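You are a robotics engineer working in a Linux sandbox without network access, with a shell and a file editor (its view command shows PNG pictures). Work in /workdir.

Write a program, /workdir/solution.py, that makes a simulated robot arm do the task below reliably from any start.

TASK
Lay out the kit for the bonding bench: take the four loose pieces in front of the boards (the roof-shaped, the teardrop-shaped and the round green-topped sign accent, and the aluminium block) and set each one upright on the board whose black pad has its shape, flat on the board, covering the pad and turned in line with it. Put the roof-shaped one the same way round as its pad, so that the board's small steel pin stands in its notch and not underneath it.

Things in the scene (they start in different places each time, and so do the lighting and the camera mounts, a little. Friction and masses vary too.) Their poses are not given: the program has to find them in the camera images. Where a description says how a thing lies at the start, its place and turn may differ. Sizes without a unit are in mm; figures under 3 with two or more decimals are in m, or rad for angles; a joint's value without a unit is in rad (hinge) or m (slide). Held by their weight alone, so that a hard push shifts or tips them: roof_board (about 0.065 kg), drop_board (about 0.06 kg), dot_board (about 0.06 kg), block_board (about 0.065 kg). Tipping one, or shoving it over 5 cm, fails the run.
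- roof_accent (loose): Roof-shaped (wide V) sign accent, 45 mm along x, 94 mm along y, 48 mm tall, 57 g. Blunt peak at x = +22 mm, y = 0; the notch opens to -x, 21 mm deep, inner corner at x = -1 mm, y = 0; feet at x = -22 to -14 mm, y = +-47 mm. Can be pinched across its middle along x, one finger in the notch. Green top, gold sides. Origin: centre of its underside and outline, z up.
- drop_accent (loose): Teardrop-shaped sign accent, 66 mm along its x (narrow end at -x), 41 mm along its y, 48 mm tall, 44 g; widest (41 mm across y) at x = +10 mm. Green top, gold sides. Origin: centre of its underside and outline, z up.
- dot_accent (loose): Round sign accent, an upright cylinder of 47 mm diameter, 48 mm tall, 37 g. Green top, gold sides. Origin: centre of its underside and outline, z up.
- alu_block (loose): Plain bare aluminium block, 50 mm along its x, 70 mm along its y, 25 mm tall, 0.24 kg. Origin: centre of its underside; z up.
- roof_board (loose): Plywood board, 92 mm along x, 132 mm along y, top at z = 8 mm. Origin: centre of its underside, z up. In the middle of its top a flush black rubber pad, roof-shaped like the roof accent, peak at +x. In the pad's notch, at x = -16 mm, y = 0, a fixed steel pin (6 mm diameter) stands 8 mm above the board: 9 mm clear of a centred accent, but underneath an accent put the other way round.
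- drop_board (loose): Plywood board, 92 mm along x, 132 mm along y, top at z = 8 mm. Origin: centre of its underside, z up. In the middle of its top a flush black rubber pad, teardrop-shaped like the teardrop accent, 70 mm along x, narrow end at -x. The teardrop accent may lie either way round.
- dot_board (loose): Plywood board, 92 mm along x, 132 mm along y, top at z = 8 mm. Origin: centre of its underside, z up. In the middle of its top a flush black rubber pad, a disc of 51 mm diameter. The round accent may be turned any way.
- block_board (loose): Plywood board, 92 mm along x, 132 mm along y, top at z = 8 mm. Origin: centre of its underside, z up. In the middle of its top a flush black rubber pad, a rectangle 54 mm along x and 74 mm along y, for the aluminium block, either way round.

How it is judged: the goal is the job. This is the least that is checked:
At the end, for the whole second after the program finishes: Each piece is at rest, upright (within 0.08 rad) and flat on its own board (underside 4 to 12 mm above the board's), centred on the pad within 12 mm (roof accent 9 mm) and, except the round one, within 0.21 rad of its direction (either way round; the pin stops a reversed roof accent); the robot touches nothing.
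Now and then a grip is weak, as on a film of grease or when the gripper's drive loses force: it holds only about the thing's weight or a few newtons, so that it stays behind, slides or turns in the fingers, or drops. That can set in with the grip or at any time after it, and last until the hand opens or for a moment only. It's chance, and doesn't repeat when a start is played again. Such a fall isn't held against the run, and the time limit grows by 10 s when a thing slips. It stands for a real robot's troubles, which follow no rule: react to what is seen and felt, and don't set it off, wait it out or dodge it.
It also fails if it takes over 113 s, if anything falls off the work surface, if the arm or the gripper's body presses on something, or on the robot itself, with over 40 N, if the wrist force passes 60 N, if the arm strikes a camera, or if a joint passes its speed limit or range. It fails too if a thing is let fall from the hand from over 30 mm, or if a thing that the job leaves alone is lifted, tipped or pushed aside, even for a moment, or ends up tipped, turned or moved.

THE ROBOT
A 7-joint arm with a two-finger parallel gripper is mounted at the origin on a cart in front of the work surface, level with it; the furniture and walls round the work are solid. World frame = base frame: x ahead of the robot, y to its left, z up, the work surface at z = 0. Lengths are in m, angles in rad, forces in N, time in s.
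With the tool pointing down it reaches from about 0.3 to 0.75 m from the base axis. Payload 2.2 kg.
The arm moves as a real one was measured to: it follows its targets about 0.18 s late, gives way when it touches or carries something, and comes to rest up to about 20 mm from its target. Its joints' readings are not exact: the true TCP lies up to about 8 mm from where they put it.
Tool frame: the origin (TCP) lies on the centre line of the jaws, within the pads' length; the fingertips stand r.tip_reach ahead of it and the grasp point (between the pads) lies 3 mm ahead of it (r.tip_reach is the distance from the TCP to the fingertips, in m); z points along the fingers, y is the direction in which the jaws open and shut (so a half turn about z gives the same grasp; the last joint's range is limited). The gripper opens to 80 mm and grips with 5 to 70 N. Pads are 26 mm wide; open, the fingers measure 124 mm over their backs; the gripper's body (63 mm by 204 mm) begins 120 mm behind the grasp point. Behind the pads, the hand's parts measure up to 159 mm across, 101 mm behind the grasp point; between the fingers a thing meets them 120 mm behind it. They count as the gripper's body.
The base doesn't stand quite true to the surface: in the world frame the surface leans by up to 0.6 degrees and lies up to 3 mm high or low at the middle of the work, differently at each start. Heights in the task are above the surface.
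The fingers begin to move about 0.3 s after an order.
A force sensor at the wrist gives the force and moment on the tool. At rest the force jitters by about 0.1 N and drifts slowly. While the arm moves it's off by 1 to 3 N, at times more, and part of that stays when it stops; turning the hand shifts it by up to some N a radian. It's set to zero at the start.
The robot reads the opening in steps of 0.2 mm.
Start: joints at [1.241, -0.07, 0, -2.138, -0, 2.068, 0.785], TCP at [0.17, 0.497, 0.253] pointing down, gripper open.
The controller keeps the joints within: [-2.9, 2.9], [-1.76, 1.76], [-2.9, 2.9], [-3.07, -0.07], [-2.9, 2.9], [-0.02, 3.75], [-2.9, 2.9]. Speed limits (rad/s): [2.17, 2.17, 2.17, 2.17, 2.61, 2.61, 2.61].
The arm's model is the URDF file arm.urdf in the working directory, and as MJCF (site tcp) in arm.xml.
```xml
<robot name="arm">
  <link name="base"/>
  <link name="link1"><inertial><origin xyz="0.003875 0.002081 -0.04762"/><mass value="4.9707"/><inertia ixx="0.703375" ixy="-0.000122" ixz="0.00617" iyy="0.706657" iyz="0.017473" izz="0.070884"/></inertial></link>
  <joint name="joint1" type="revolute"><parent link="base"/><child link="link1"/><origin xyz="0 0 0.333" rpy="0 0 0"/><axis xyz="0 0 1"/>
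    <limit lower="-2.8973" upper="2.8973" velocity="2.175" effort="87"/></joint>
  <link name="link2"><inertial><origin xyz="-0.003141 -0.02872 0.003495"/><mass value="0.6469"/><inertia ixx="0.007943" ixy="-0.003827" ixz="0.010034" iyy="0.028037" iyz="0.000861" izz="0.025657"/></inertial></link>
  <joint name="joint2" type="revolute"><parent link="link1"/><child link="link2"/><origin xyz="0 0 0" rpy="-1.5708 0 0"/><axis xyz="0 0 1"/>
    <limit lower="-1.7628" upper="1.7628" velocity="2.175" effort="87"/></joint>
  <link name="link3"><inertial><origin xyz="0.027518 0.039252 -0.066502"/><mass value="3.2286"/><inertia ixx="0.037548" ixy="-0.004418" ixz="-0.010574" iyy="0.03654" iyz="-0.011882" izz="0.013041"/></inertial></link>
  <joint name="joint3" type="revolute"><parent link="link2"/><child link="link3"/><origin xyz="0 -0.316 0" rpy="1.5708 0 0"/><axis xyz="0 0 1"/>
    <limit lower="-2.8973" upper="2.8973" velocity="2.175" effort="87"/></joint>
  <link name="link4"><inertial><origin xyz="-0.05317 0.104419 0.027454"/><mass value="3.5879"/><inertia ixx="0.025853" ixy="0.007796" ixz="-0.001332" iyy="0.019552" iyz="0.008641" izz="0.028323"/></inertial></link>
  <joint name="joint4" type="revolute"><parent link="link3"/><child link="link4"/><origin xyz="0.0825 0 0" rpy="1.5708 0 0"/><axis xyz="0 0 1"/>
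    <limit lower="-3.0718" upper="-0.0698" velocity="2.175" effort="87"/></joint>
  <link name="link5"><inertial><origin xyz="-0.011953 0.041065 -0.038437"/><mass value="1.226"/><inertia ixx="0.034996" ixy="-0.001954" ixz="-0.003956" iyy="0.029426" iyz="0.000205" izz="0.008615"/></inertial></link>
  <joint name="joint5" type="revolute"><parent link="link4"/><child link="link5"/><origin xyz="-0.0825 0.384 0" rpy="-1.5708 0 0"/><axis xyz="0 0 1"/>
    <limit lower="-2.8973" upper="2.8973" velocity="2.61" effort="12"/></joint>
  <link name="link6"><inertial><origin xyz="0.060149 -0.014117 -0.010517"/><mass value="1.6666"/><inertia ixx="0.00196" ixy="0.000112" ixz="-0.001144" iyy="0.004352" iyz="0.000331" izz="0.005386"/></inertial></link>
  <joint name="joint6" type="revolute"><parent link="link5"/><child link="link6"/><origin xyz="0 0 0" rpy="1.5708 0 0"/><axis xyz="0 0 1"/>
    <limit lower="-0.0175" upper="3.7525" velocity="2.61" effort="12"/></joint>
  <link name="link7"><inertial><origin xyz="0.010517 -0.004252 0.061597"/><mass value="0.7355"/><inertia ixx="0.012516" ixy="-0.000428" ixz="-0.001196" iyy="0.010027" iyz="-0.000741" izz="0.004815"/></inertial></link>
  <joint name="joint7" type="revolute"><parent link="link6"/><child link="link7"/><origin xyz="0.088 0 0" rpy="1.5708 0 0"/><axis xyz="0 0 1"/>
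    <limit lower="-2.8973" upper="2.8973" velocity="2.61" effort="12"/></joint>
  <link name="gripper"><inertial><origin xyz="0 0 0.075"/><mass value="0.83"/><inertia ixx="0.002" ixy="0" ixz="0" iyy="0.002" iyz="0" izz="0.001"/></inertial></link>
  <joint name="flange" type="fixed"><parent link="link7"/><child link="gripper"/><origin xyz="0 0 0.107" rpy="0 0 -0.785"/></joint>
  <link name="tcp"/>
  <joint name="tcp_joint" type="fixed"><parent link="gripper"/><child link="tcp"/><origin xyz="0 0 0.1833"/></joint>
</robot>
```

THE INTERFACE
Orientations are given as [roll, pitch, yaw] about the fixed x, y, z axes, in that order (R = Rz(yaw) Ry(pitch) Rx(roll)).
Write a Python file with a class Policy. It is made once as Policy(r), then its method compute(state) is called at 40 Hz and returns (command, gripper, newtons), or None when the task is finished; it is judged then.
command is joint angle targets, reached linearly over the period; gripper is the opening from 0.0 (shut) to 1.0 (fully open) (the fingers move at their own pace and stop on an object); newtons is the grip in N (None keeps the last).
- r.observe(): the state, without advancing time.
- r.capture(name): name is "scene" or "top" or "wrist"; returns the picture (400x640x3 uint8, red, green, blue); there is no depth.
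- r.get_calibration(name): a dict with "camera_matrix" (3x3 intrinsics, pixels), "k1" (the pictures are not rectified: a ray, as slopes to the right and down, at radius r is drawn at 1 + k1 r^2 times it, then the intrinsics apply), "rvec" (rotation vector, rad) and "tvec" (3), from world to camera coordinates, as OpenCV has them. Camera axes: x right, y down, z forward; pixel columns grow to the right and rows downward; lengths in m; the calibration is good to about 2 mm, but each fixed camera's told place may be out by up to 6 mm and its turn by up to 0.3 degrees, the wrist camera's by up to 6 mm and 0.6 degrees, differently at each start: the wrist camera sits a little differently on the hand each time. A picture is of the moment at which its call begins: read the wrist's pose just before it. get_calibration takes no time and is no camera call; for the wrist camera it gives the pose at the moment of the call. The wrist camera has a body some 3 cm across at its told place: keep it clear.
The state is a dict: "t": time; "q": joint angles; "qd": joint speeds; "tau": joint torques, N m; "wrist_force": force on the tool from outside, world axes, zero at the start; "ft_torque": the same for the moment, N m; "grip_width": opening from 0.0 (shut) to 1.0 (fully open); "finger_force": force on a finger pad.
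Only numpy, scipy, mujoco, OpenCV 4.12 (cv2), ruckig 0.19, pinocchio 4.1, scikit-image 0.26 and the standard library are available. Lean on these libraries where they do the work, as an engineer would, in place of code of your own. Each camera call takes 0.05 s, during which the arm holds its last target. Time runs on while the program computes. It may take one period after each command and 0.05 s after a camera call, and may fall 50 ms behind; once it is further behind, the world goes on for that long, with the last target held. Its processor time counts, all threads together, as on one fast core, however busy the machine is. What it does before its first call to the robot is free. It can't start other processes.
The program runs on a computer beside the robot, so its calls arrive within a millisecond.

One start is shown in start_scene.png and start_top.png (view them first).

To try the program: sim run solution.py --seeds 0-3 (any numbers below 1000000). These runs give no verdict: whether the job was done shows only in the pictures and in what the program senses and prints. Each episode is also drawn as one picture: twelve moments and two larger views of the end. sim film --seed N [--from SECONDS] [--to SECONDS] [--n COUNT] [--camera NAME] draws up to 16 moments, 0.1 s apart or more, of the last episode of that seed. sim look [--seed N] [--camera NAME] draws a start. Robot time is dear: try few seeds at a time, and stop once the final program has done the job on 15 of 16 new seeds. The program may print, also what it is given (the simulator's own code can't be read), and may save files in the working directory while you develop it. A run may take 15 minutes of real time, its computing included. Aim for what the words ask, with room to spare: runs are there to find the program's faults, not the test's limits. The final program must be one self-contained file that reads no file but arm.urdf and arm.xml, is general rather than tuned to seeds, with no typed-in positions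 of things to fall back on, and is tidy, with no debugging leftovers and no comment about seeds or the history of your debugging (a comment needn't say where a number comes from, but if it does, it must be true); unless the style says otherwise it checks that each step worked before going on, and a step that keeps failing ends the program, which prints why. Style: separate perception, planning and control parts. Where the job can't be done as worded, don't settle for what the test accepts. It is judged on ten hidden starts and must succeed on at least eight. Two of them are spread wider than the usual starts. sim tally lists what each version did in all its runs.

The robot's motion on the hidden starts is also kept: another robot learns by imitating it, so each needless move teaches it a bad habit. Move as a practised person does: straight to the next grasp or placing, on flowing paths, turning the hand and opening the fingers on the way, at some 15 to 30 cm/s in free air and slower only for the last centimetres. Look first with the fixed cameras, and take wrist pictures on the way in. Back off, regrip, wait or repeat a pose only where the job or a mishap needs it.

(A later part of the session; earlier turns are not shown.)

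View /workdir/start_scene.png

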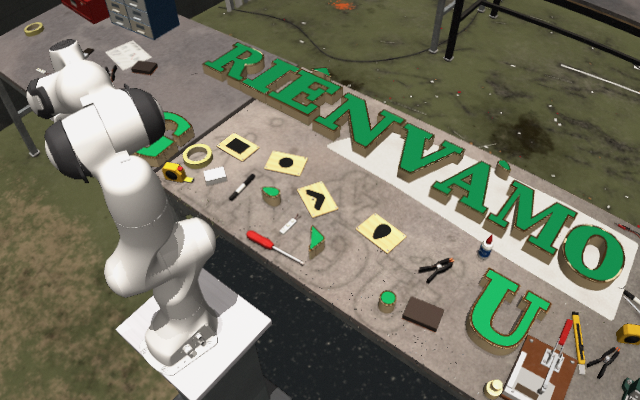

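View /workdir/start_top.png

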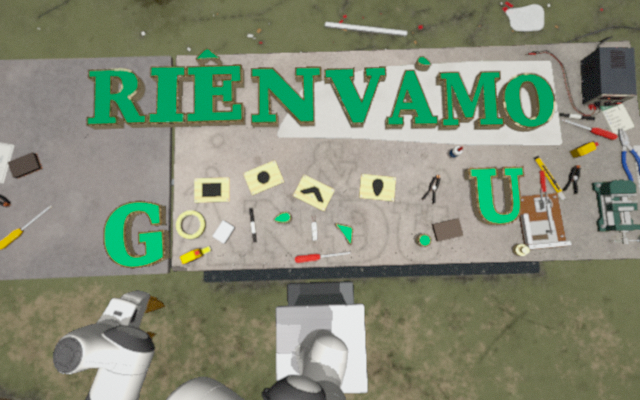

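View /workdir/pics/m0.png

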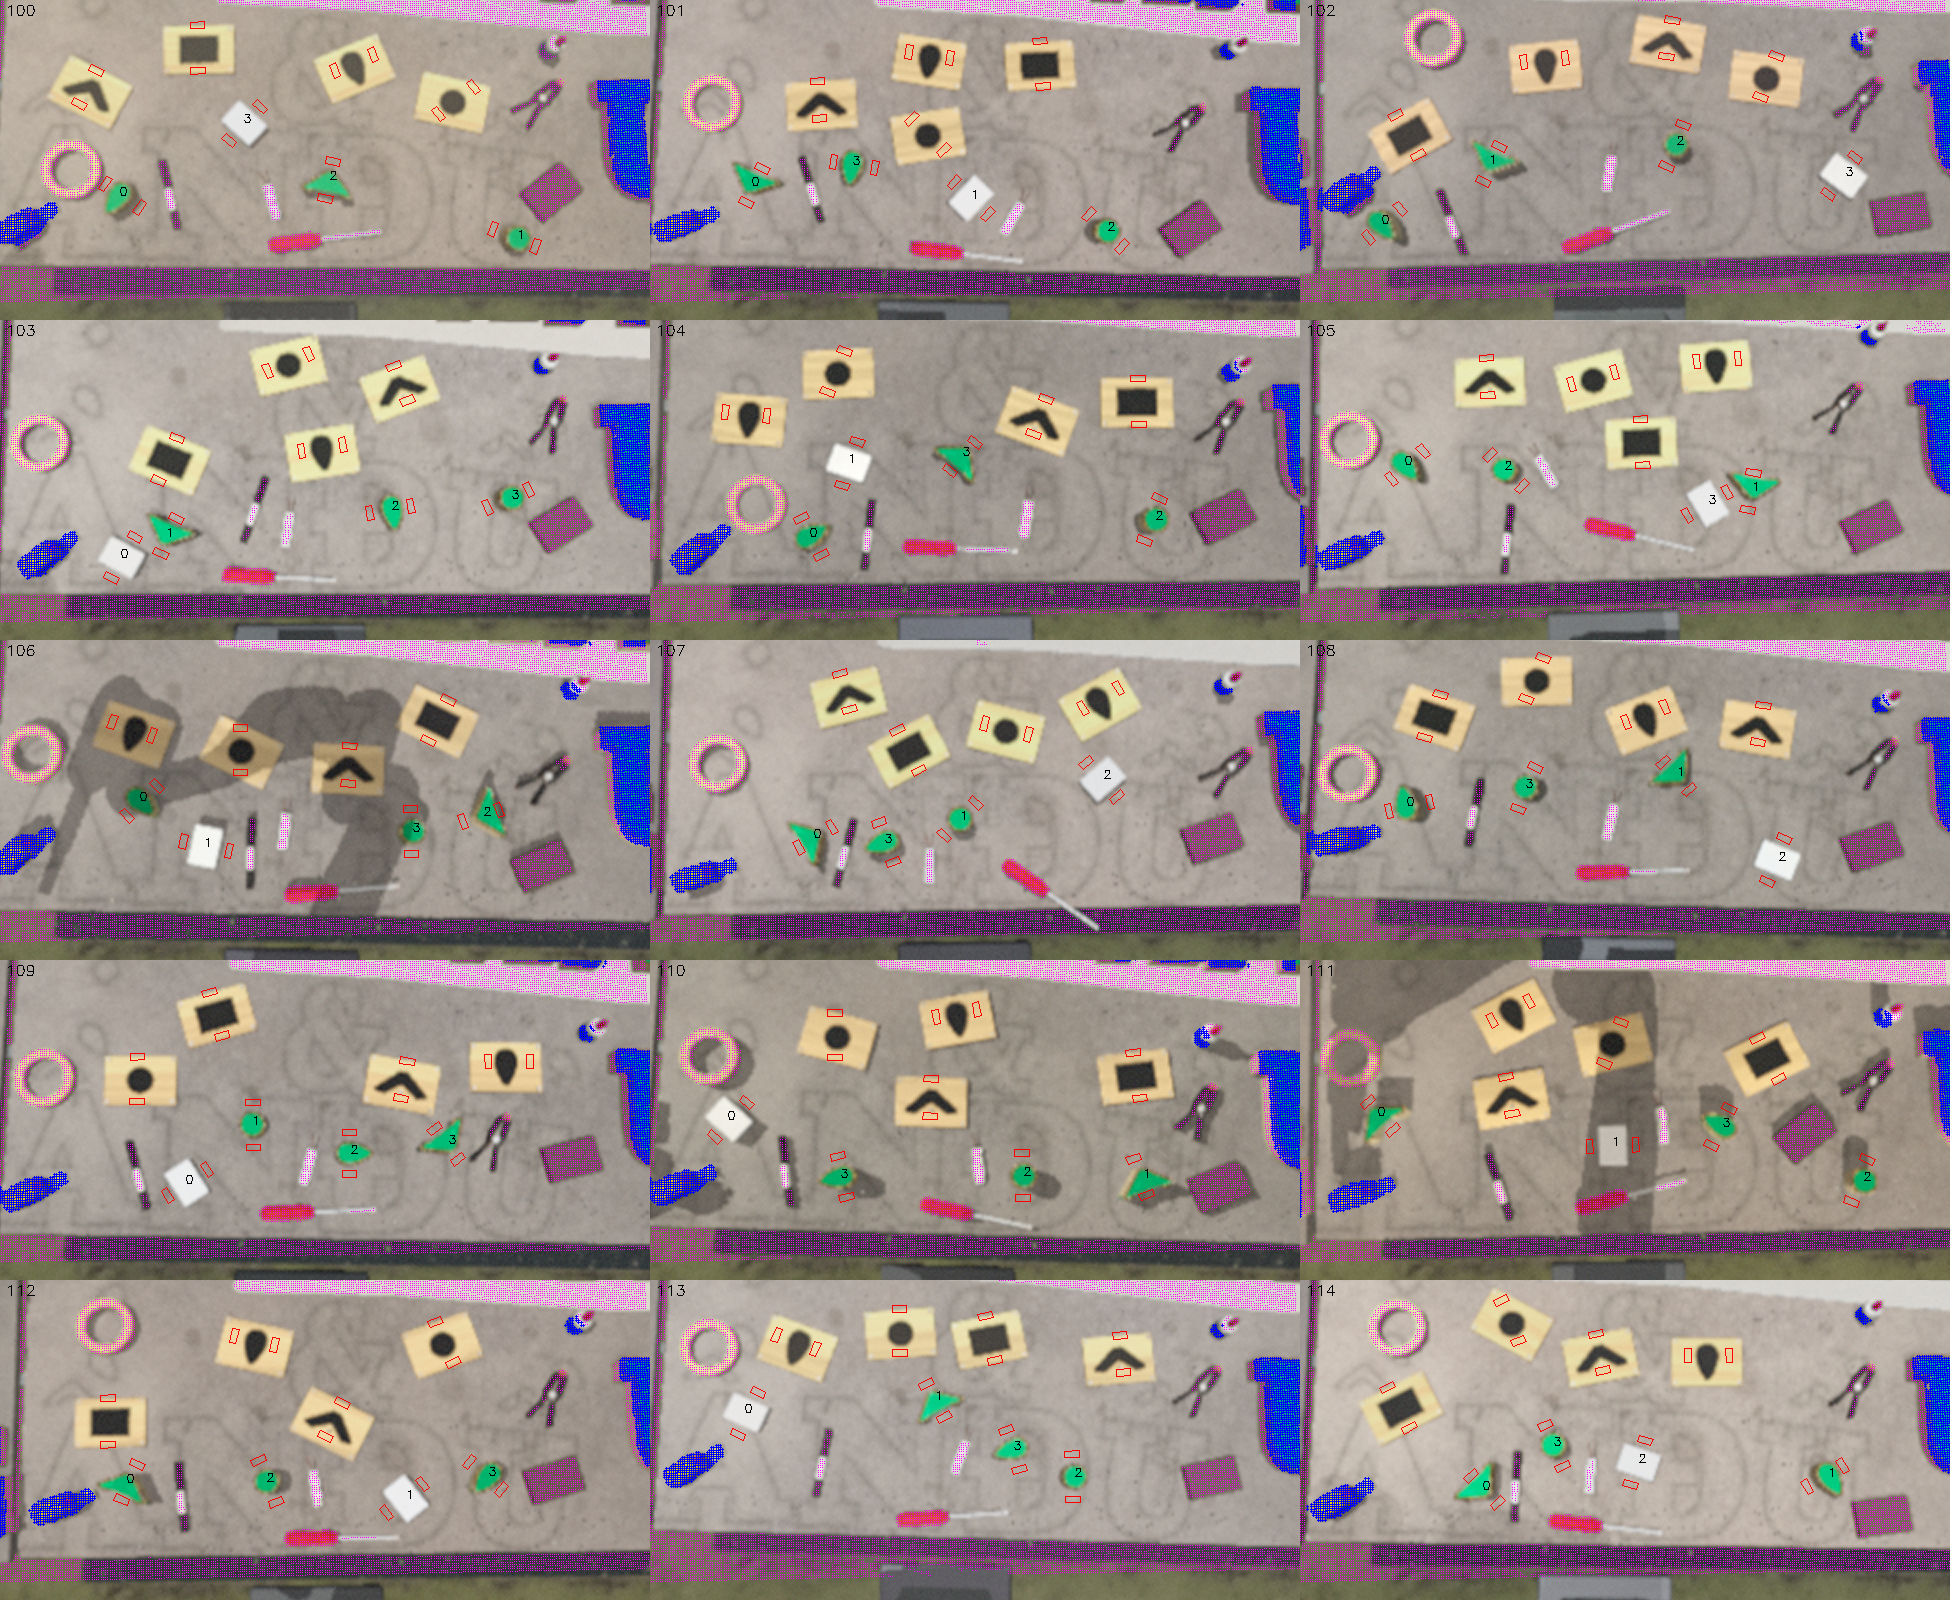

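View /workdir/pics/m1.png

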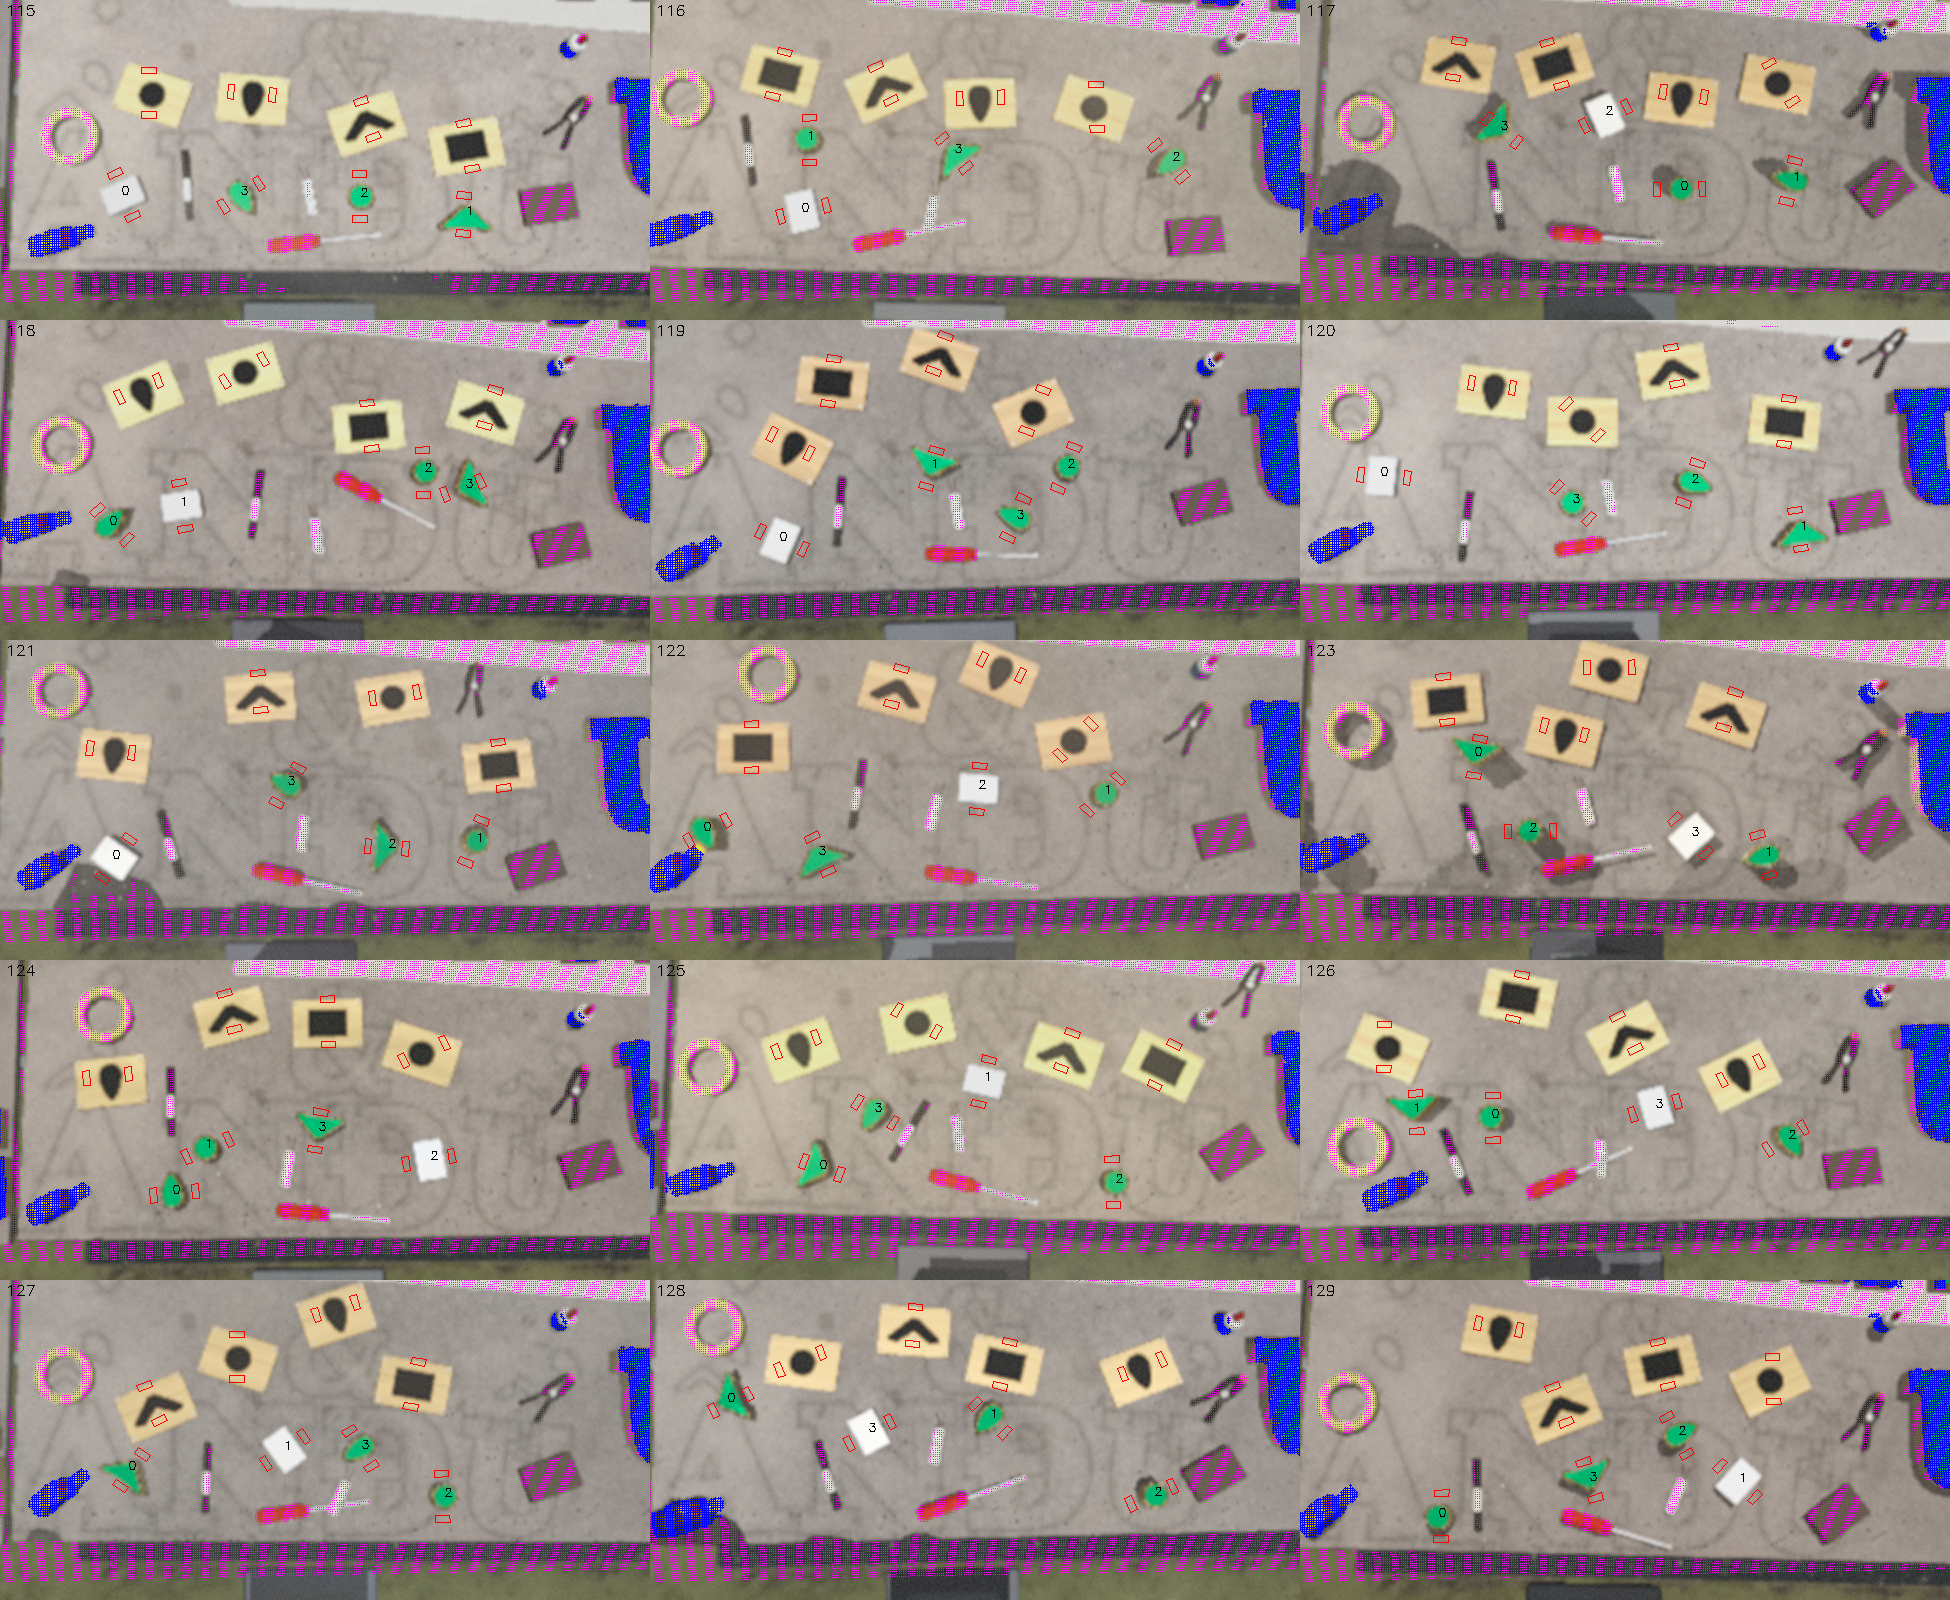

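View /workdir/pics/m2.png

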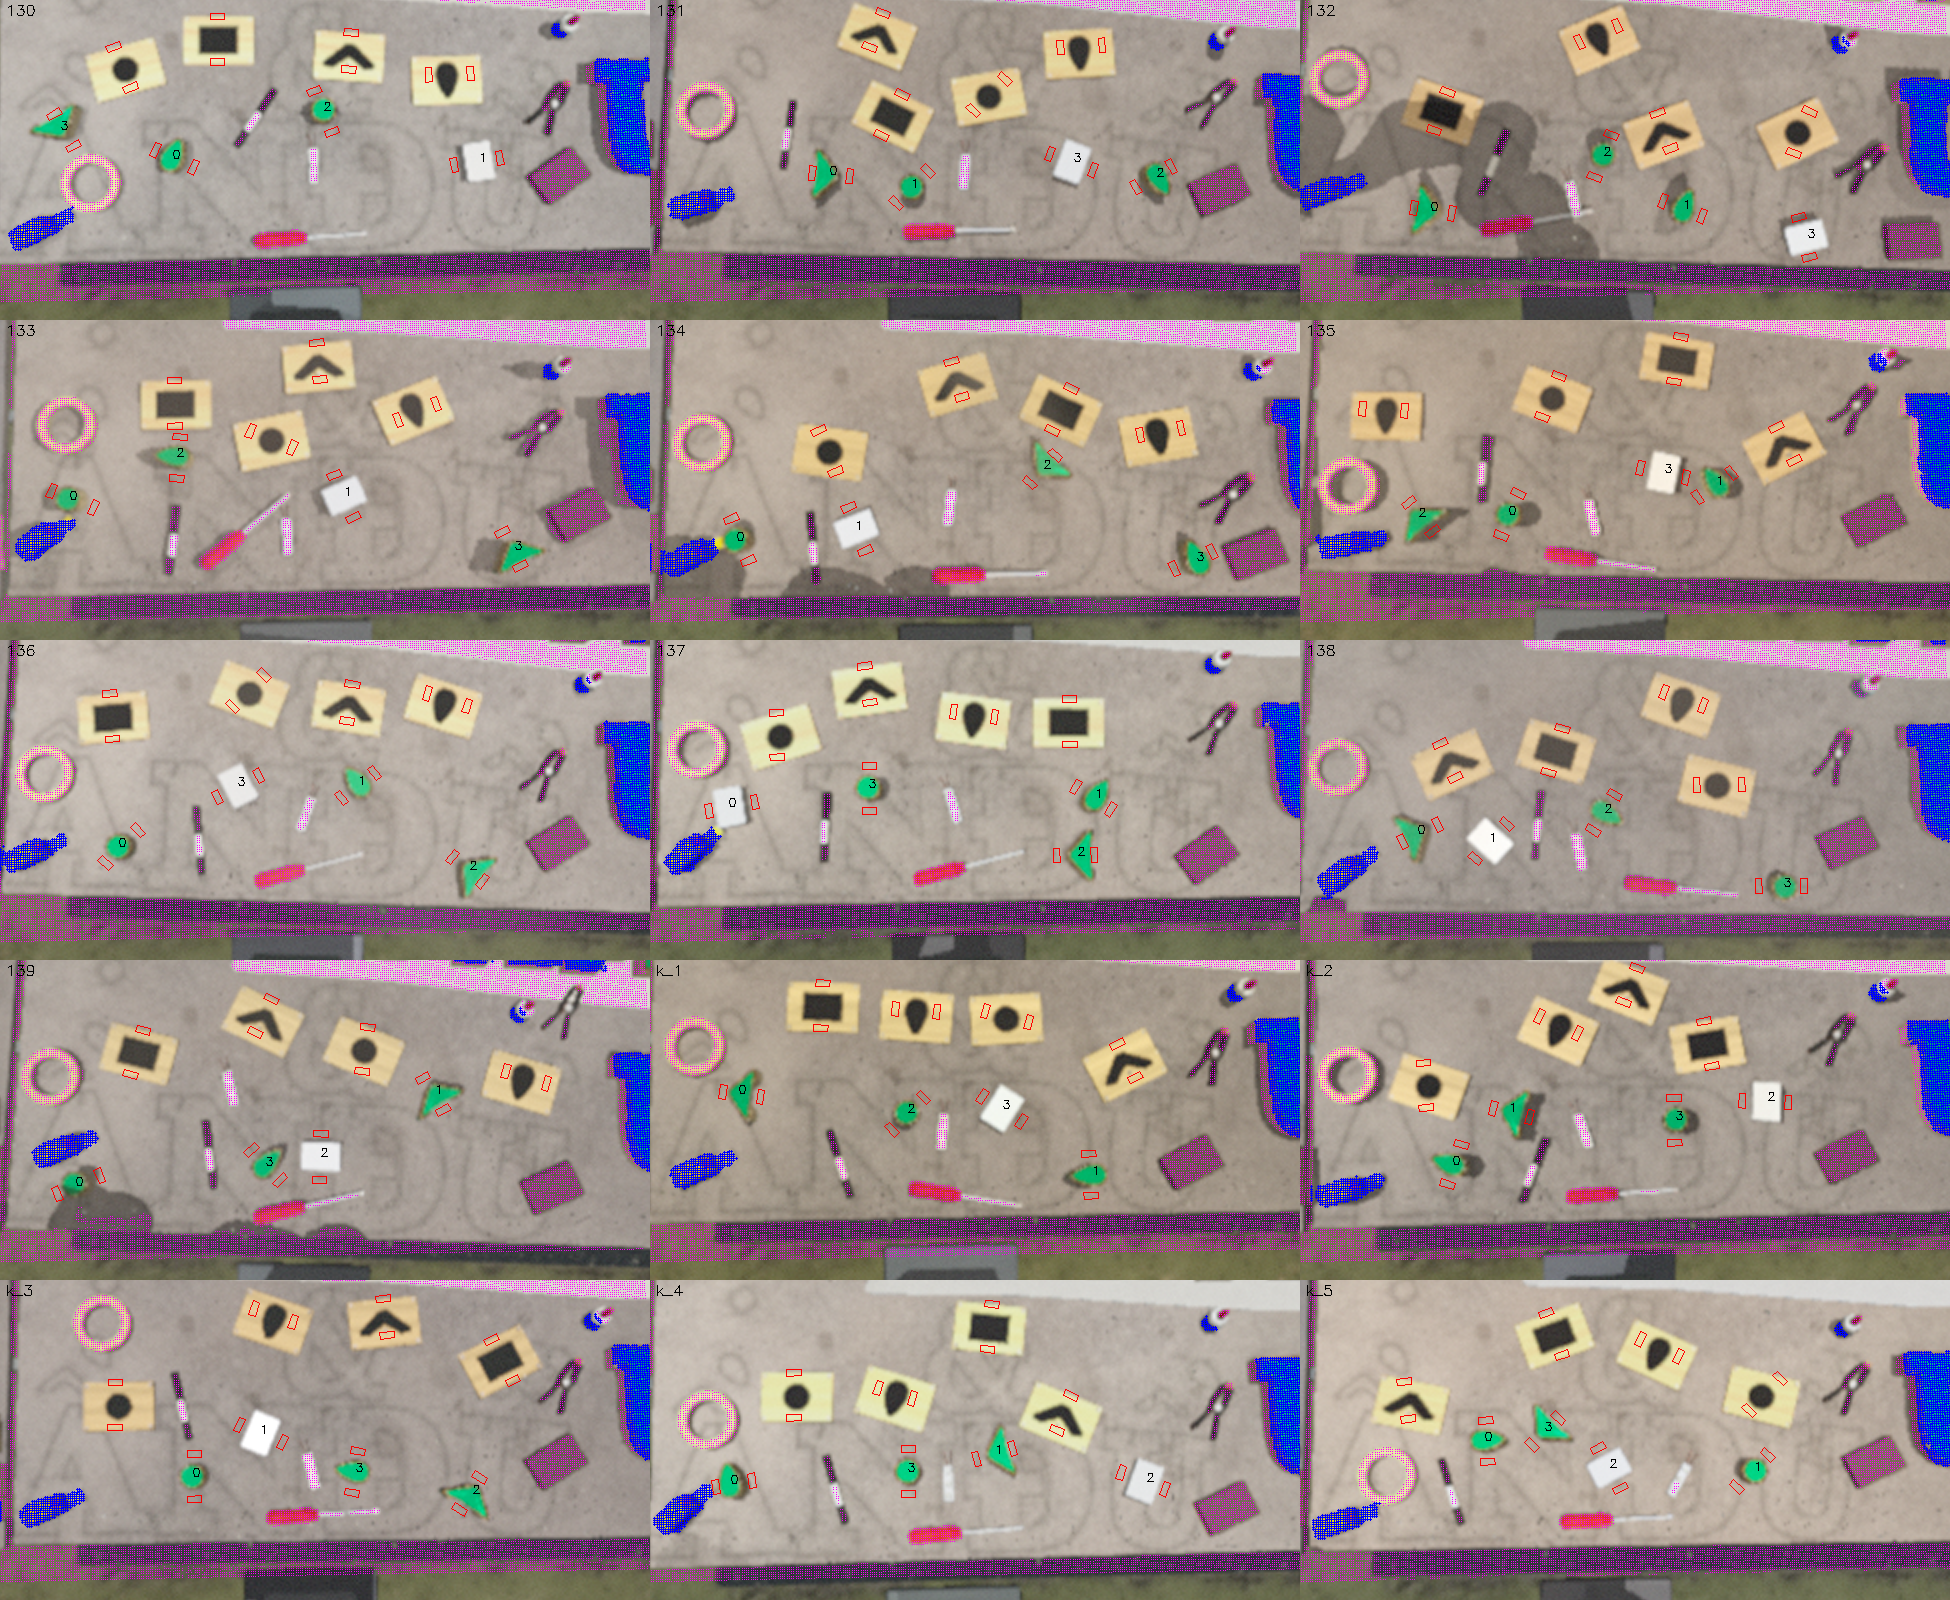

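```bash
cd /workdir && (cat dev/traced.py; echo 'WHO=("roof","tear","roun"); MODES=[(.7,1.2,.25,.007)]'; cat dev/inject.py) > dev/faults.py && sim run dev/faults.py --seeds 11,12
```

```text
seed 11: ran (20.27 s, 0.57 s of it while the program computed)
  peaks (forces smoothed over 0.04 s; joint_speed as a share of its limit): {'wrist_N': 4.45, 'joint_speed': 0.71}
  printed:
    inject round accent at 10.4 (0.7, 1.2, 0.25, 0.007)
    10.9 s: the round accent slipped out of the fingers.
    Giving up: the round accent is lost, or lies in a way that the fingers cannot take it.
    /workdir/data/run_1799225024296.pkl
    mount [-3.3  2.   0.4] 3
    roof  False 0 [ -87.6 -273.5   -8. ] -2.979 | teard False 0 [-86.8 352.7  -8. ] -2.747 | round False 1 [-47.3  49.9 -14.5] 0.0 | alumi True 1 [ 2.  -0.1  0.8] 0.012 | 
seed 12: ran (62.57 s, 1.24 s of it while the program computed)
  peaks (forces smoothed over 0.04 s; joint_speed as a share of its limit): {'wrist_N': 5.33, 'joint_speed': 0.75}
  printed:
    inject roof accent at 4.4 (0.7, 1.2, 0.25, 0.007)
    4.8 s: the roof accent is not in the fingers as it should be.
    inject round accent at 16.6 (0.7, 1.2, 0.25, 0.007)
    16.9 s: the round accent is not in the fingers as it should be.
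    inject teardrop accent at 32.6 (0.7, 1.2, 0.25, 0.007)
    33.0 s: the teardrop accent is not in the fingers as it should be.
    /workdir/data/run_1799225081530.pkl
    mount [ 3.  -0.4 -5.4] 3
    roof  True 2 [ 0.2 -1.7 -1.2] 0.012 | teard True 3 [-1.1  0.5 -0.6] 0.007 | round True 2 [ 1.6 -0.3  0.5] 0.0 | alumi True 1 [ 1.6 -2.1 -0.5] 0.005 | 
seed 11 drawn, picture: /workdir/pics/film_22_11.png
seed 12 drawn, picture: /workdir/pics/film_22_12.png
2 run
```

View /workdir/pics/film_22_11.png

```bash
cd /workdir && python3 dev/show.py data/run_1799225024296.pkl 10 21; cat dev/t_find.py
```

View /workdir/pics/w.png

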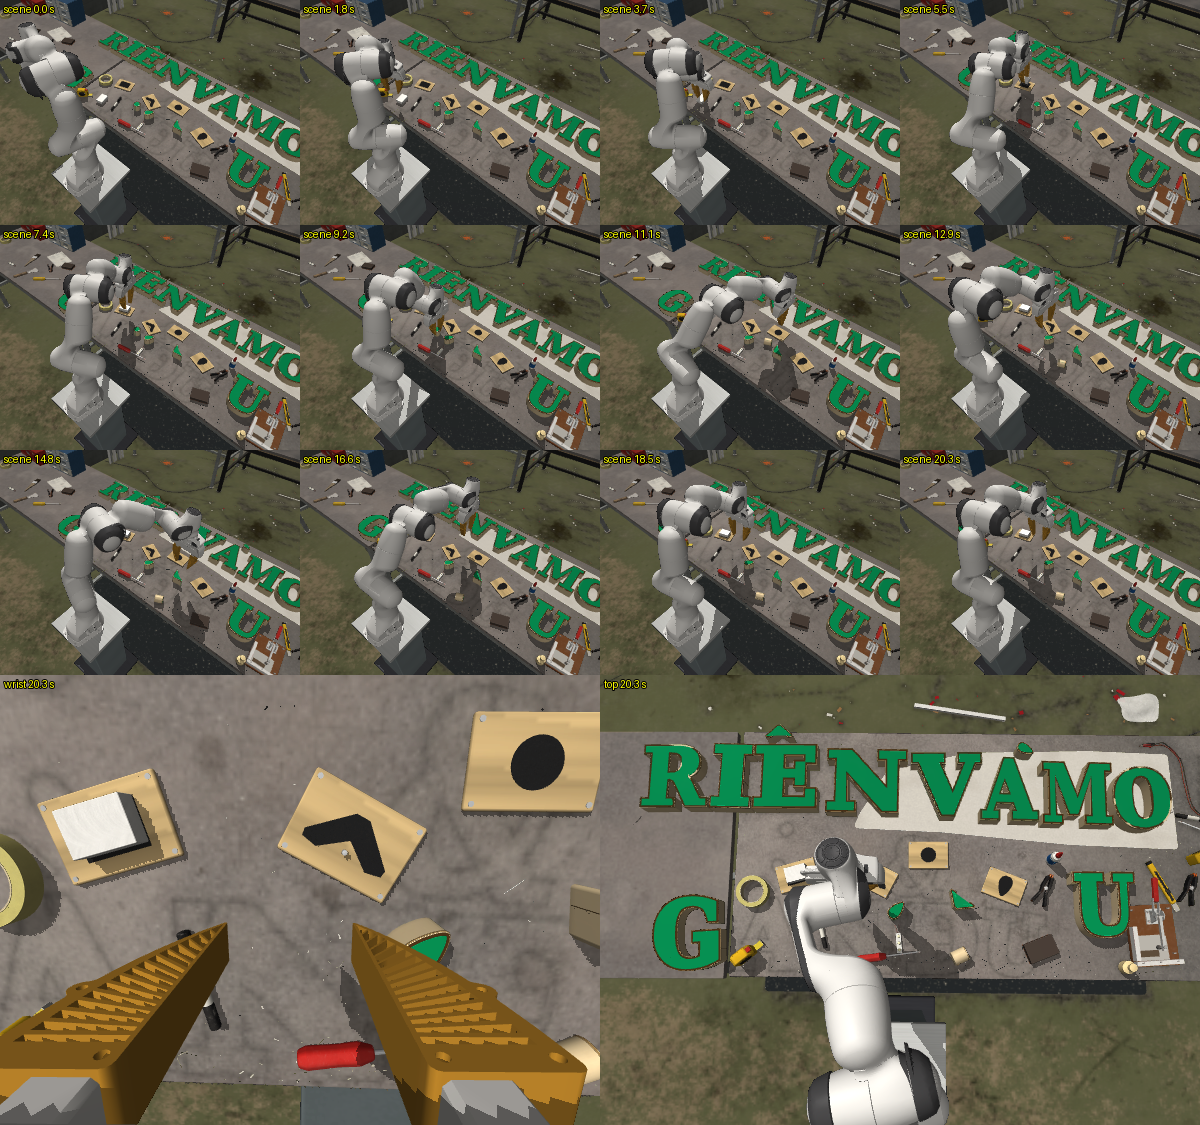

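```text
10.3 roun s0.67 a1.00 [-2.3  0.1 40.9] y-0.421 HELD p0.000 | Broun s0.79 a0.55 [ 699.6 -109.7   -1.7] y-0.011 | 
10.4 roun s0.67 a1.00 [-2.4  0.1 40.9] y-0.423 HELD p0.000 | Broun s0.85 a0.58 [ 699.4 -109.8    0.8] y-0.007 | 
12.0 roun s1.00 a0.00 [ 693.6 -106.9   -6.5] y0.000 | roun s1.00 a0.00 [ 693.6 -106.9   -6.5] y0.000 | roun s1.00 a0.00 [ 691.1 -106.9    8.5] y0.000 | roun s1.00 a0.00 [ 691.1 -106.9    8.5] y0.000 | 
13.3 roun s1.00 a0.00 [ 676.1 -104.4   -6.5] y0.000 | roun s1.00 a0.00 [ 676.1 -104.4   -6.5] y0.000 | roun s1.00 a0.00 [663.6 -99.4   8.5] y0.000 | roun s1.00 a0.00 [663.6 -99.4   8.5] y0.000 | 
15.1 roun s1.00 a0.00 [ 693.6 -129.4   -6.5] y0.000 | roun s1.00 a0.00 [ 693.6 -129.4   -6.5] y0.000 | roun s1.00 a0.00 [ 691.1 -134.4    8.5] y0.000 | roun s1.00 a0.00 [ 691.1 -134.4    8.5] y0.000 | 
16.9 roun s1.00 a0.00 [701.1 -99.4  -6.5] y0.000 | roun s1.00 a0.00 [701.1 -99.4  -6.5] y0.000 | roun s1.00 a0.00 [701.1 -96.9   8.5] y0.000 | roun s1.00 a0.00 [701.1 -96.9   8.5] y0.000 | 
18.7 roun s1.00 a0.00 [688.6 -86.9  -6.5] y0.000 | roun s1.00 a0.00 [688.6 -86.9  -6.5] y0.000 | roun s1.00 a0.00 [686.1 -76.9   8.5] y0.000 | roun s1.00 a0.00 [686.1 -76.9   8.5] y0.000 | 
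18.9 
import sys,time,pickle,glob
exec(open('solution.py').read()); np.set_printoptions(precision=2,suppress=True)
def mk(p):
    e=WristEye.__new__(WristEye); e.tip=.022; e.told=np.linalg.inv(p['tcp'])@told_pose(p['cal']); e.finger_error=p['fe']
    return e.mount(View(p['im'],p['cal']),p['tcp'],p['st']['grip_width']*.08)
for f,k,t0,ar in (('1799224259294',1,16,(.49,.23,-.003)),('1799224254783',2,16,(.6,-.1,-.003)),('1799224242309',2,11,(.57,.15,-.003))):
    log,pics,_=pickle.load(open(f'data/run_{f}.pkl','rb'))
    for p in pics:
        if 'tcp' in p and p['st']['t']>t0:
            v=mk(p); t=time.process_time(); s=find_standing(v,KINDS[k],np.array(ar)); t1=time.process_time(); g=find_lying(v,KINDS[k],np.array(ar))
            print(f,round(p['st']['t'],1),s is not None,None if g is None else (g[:3,3]*1e3,g[:3,2]),f'{t1-t:.2f} {time.process_time()-t1:.2f}')
```

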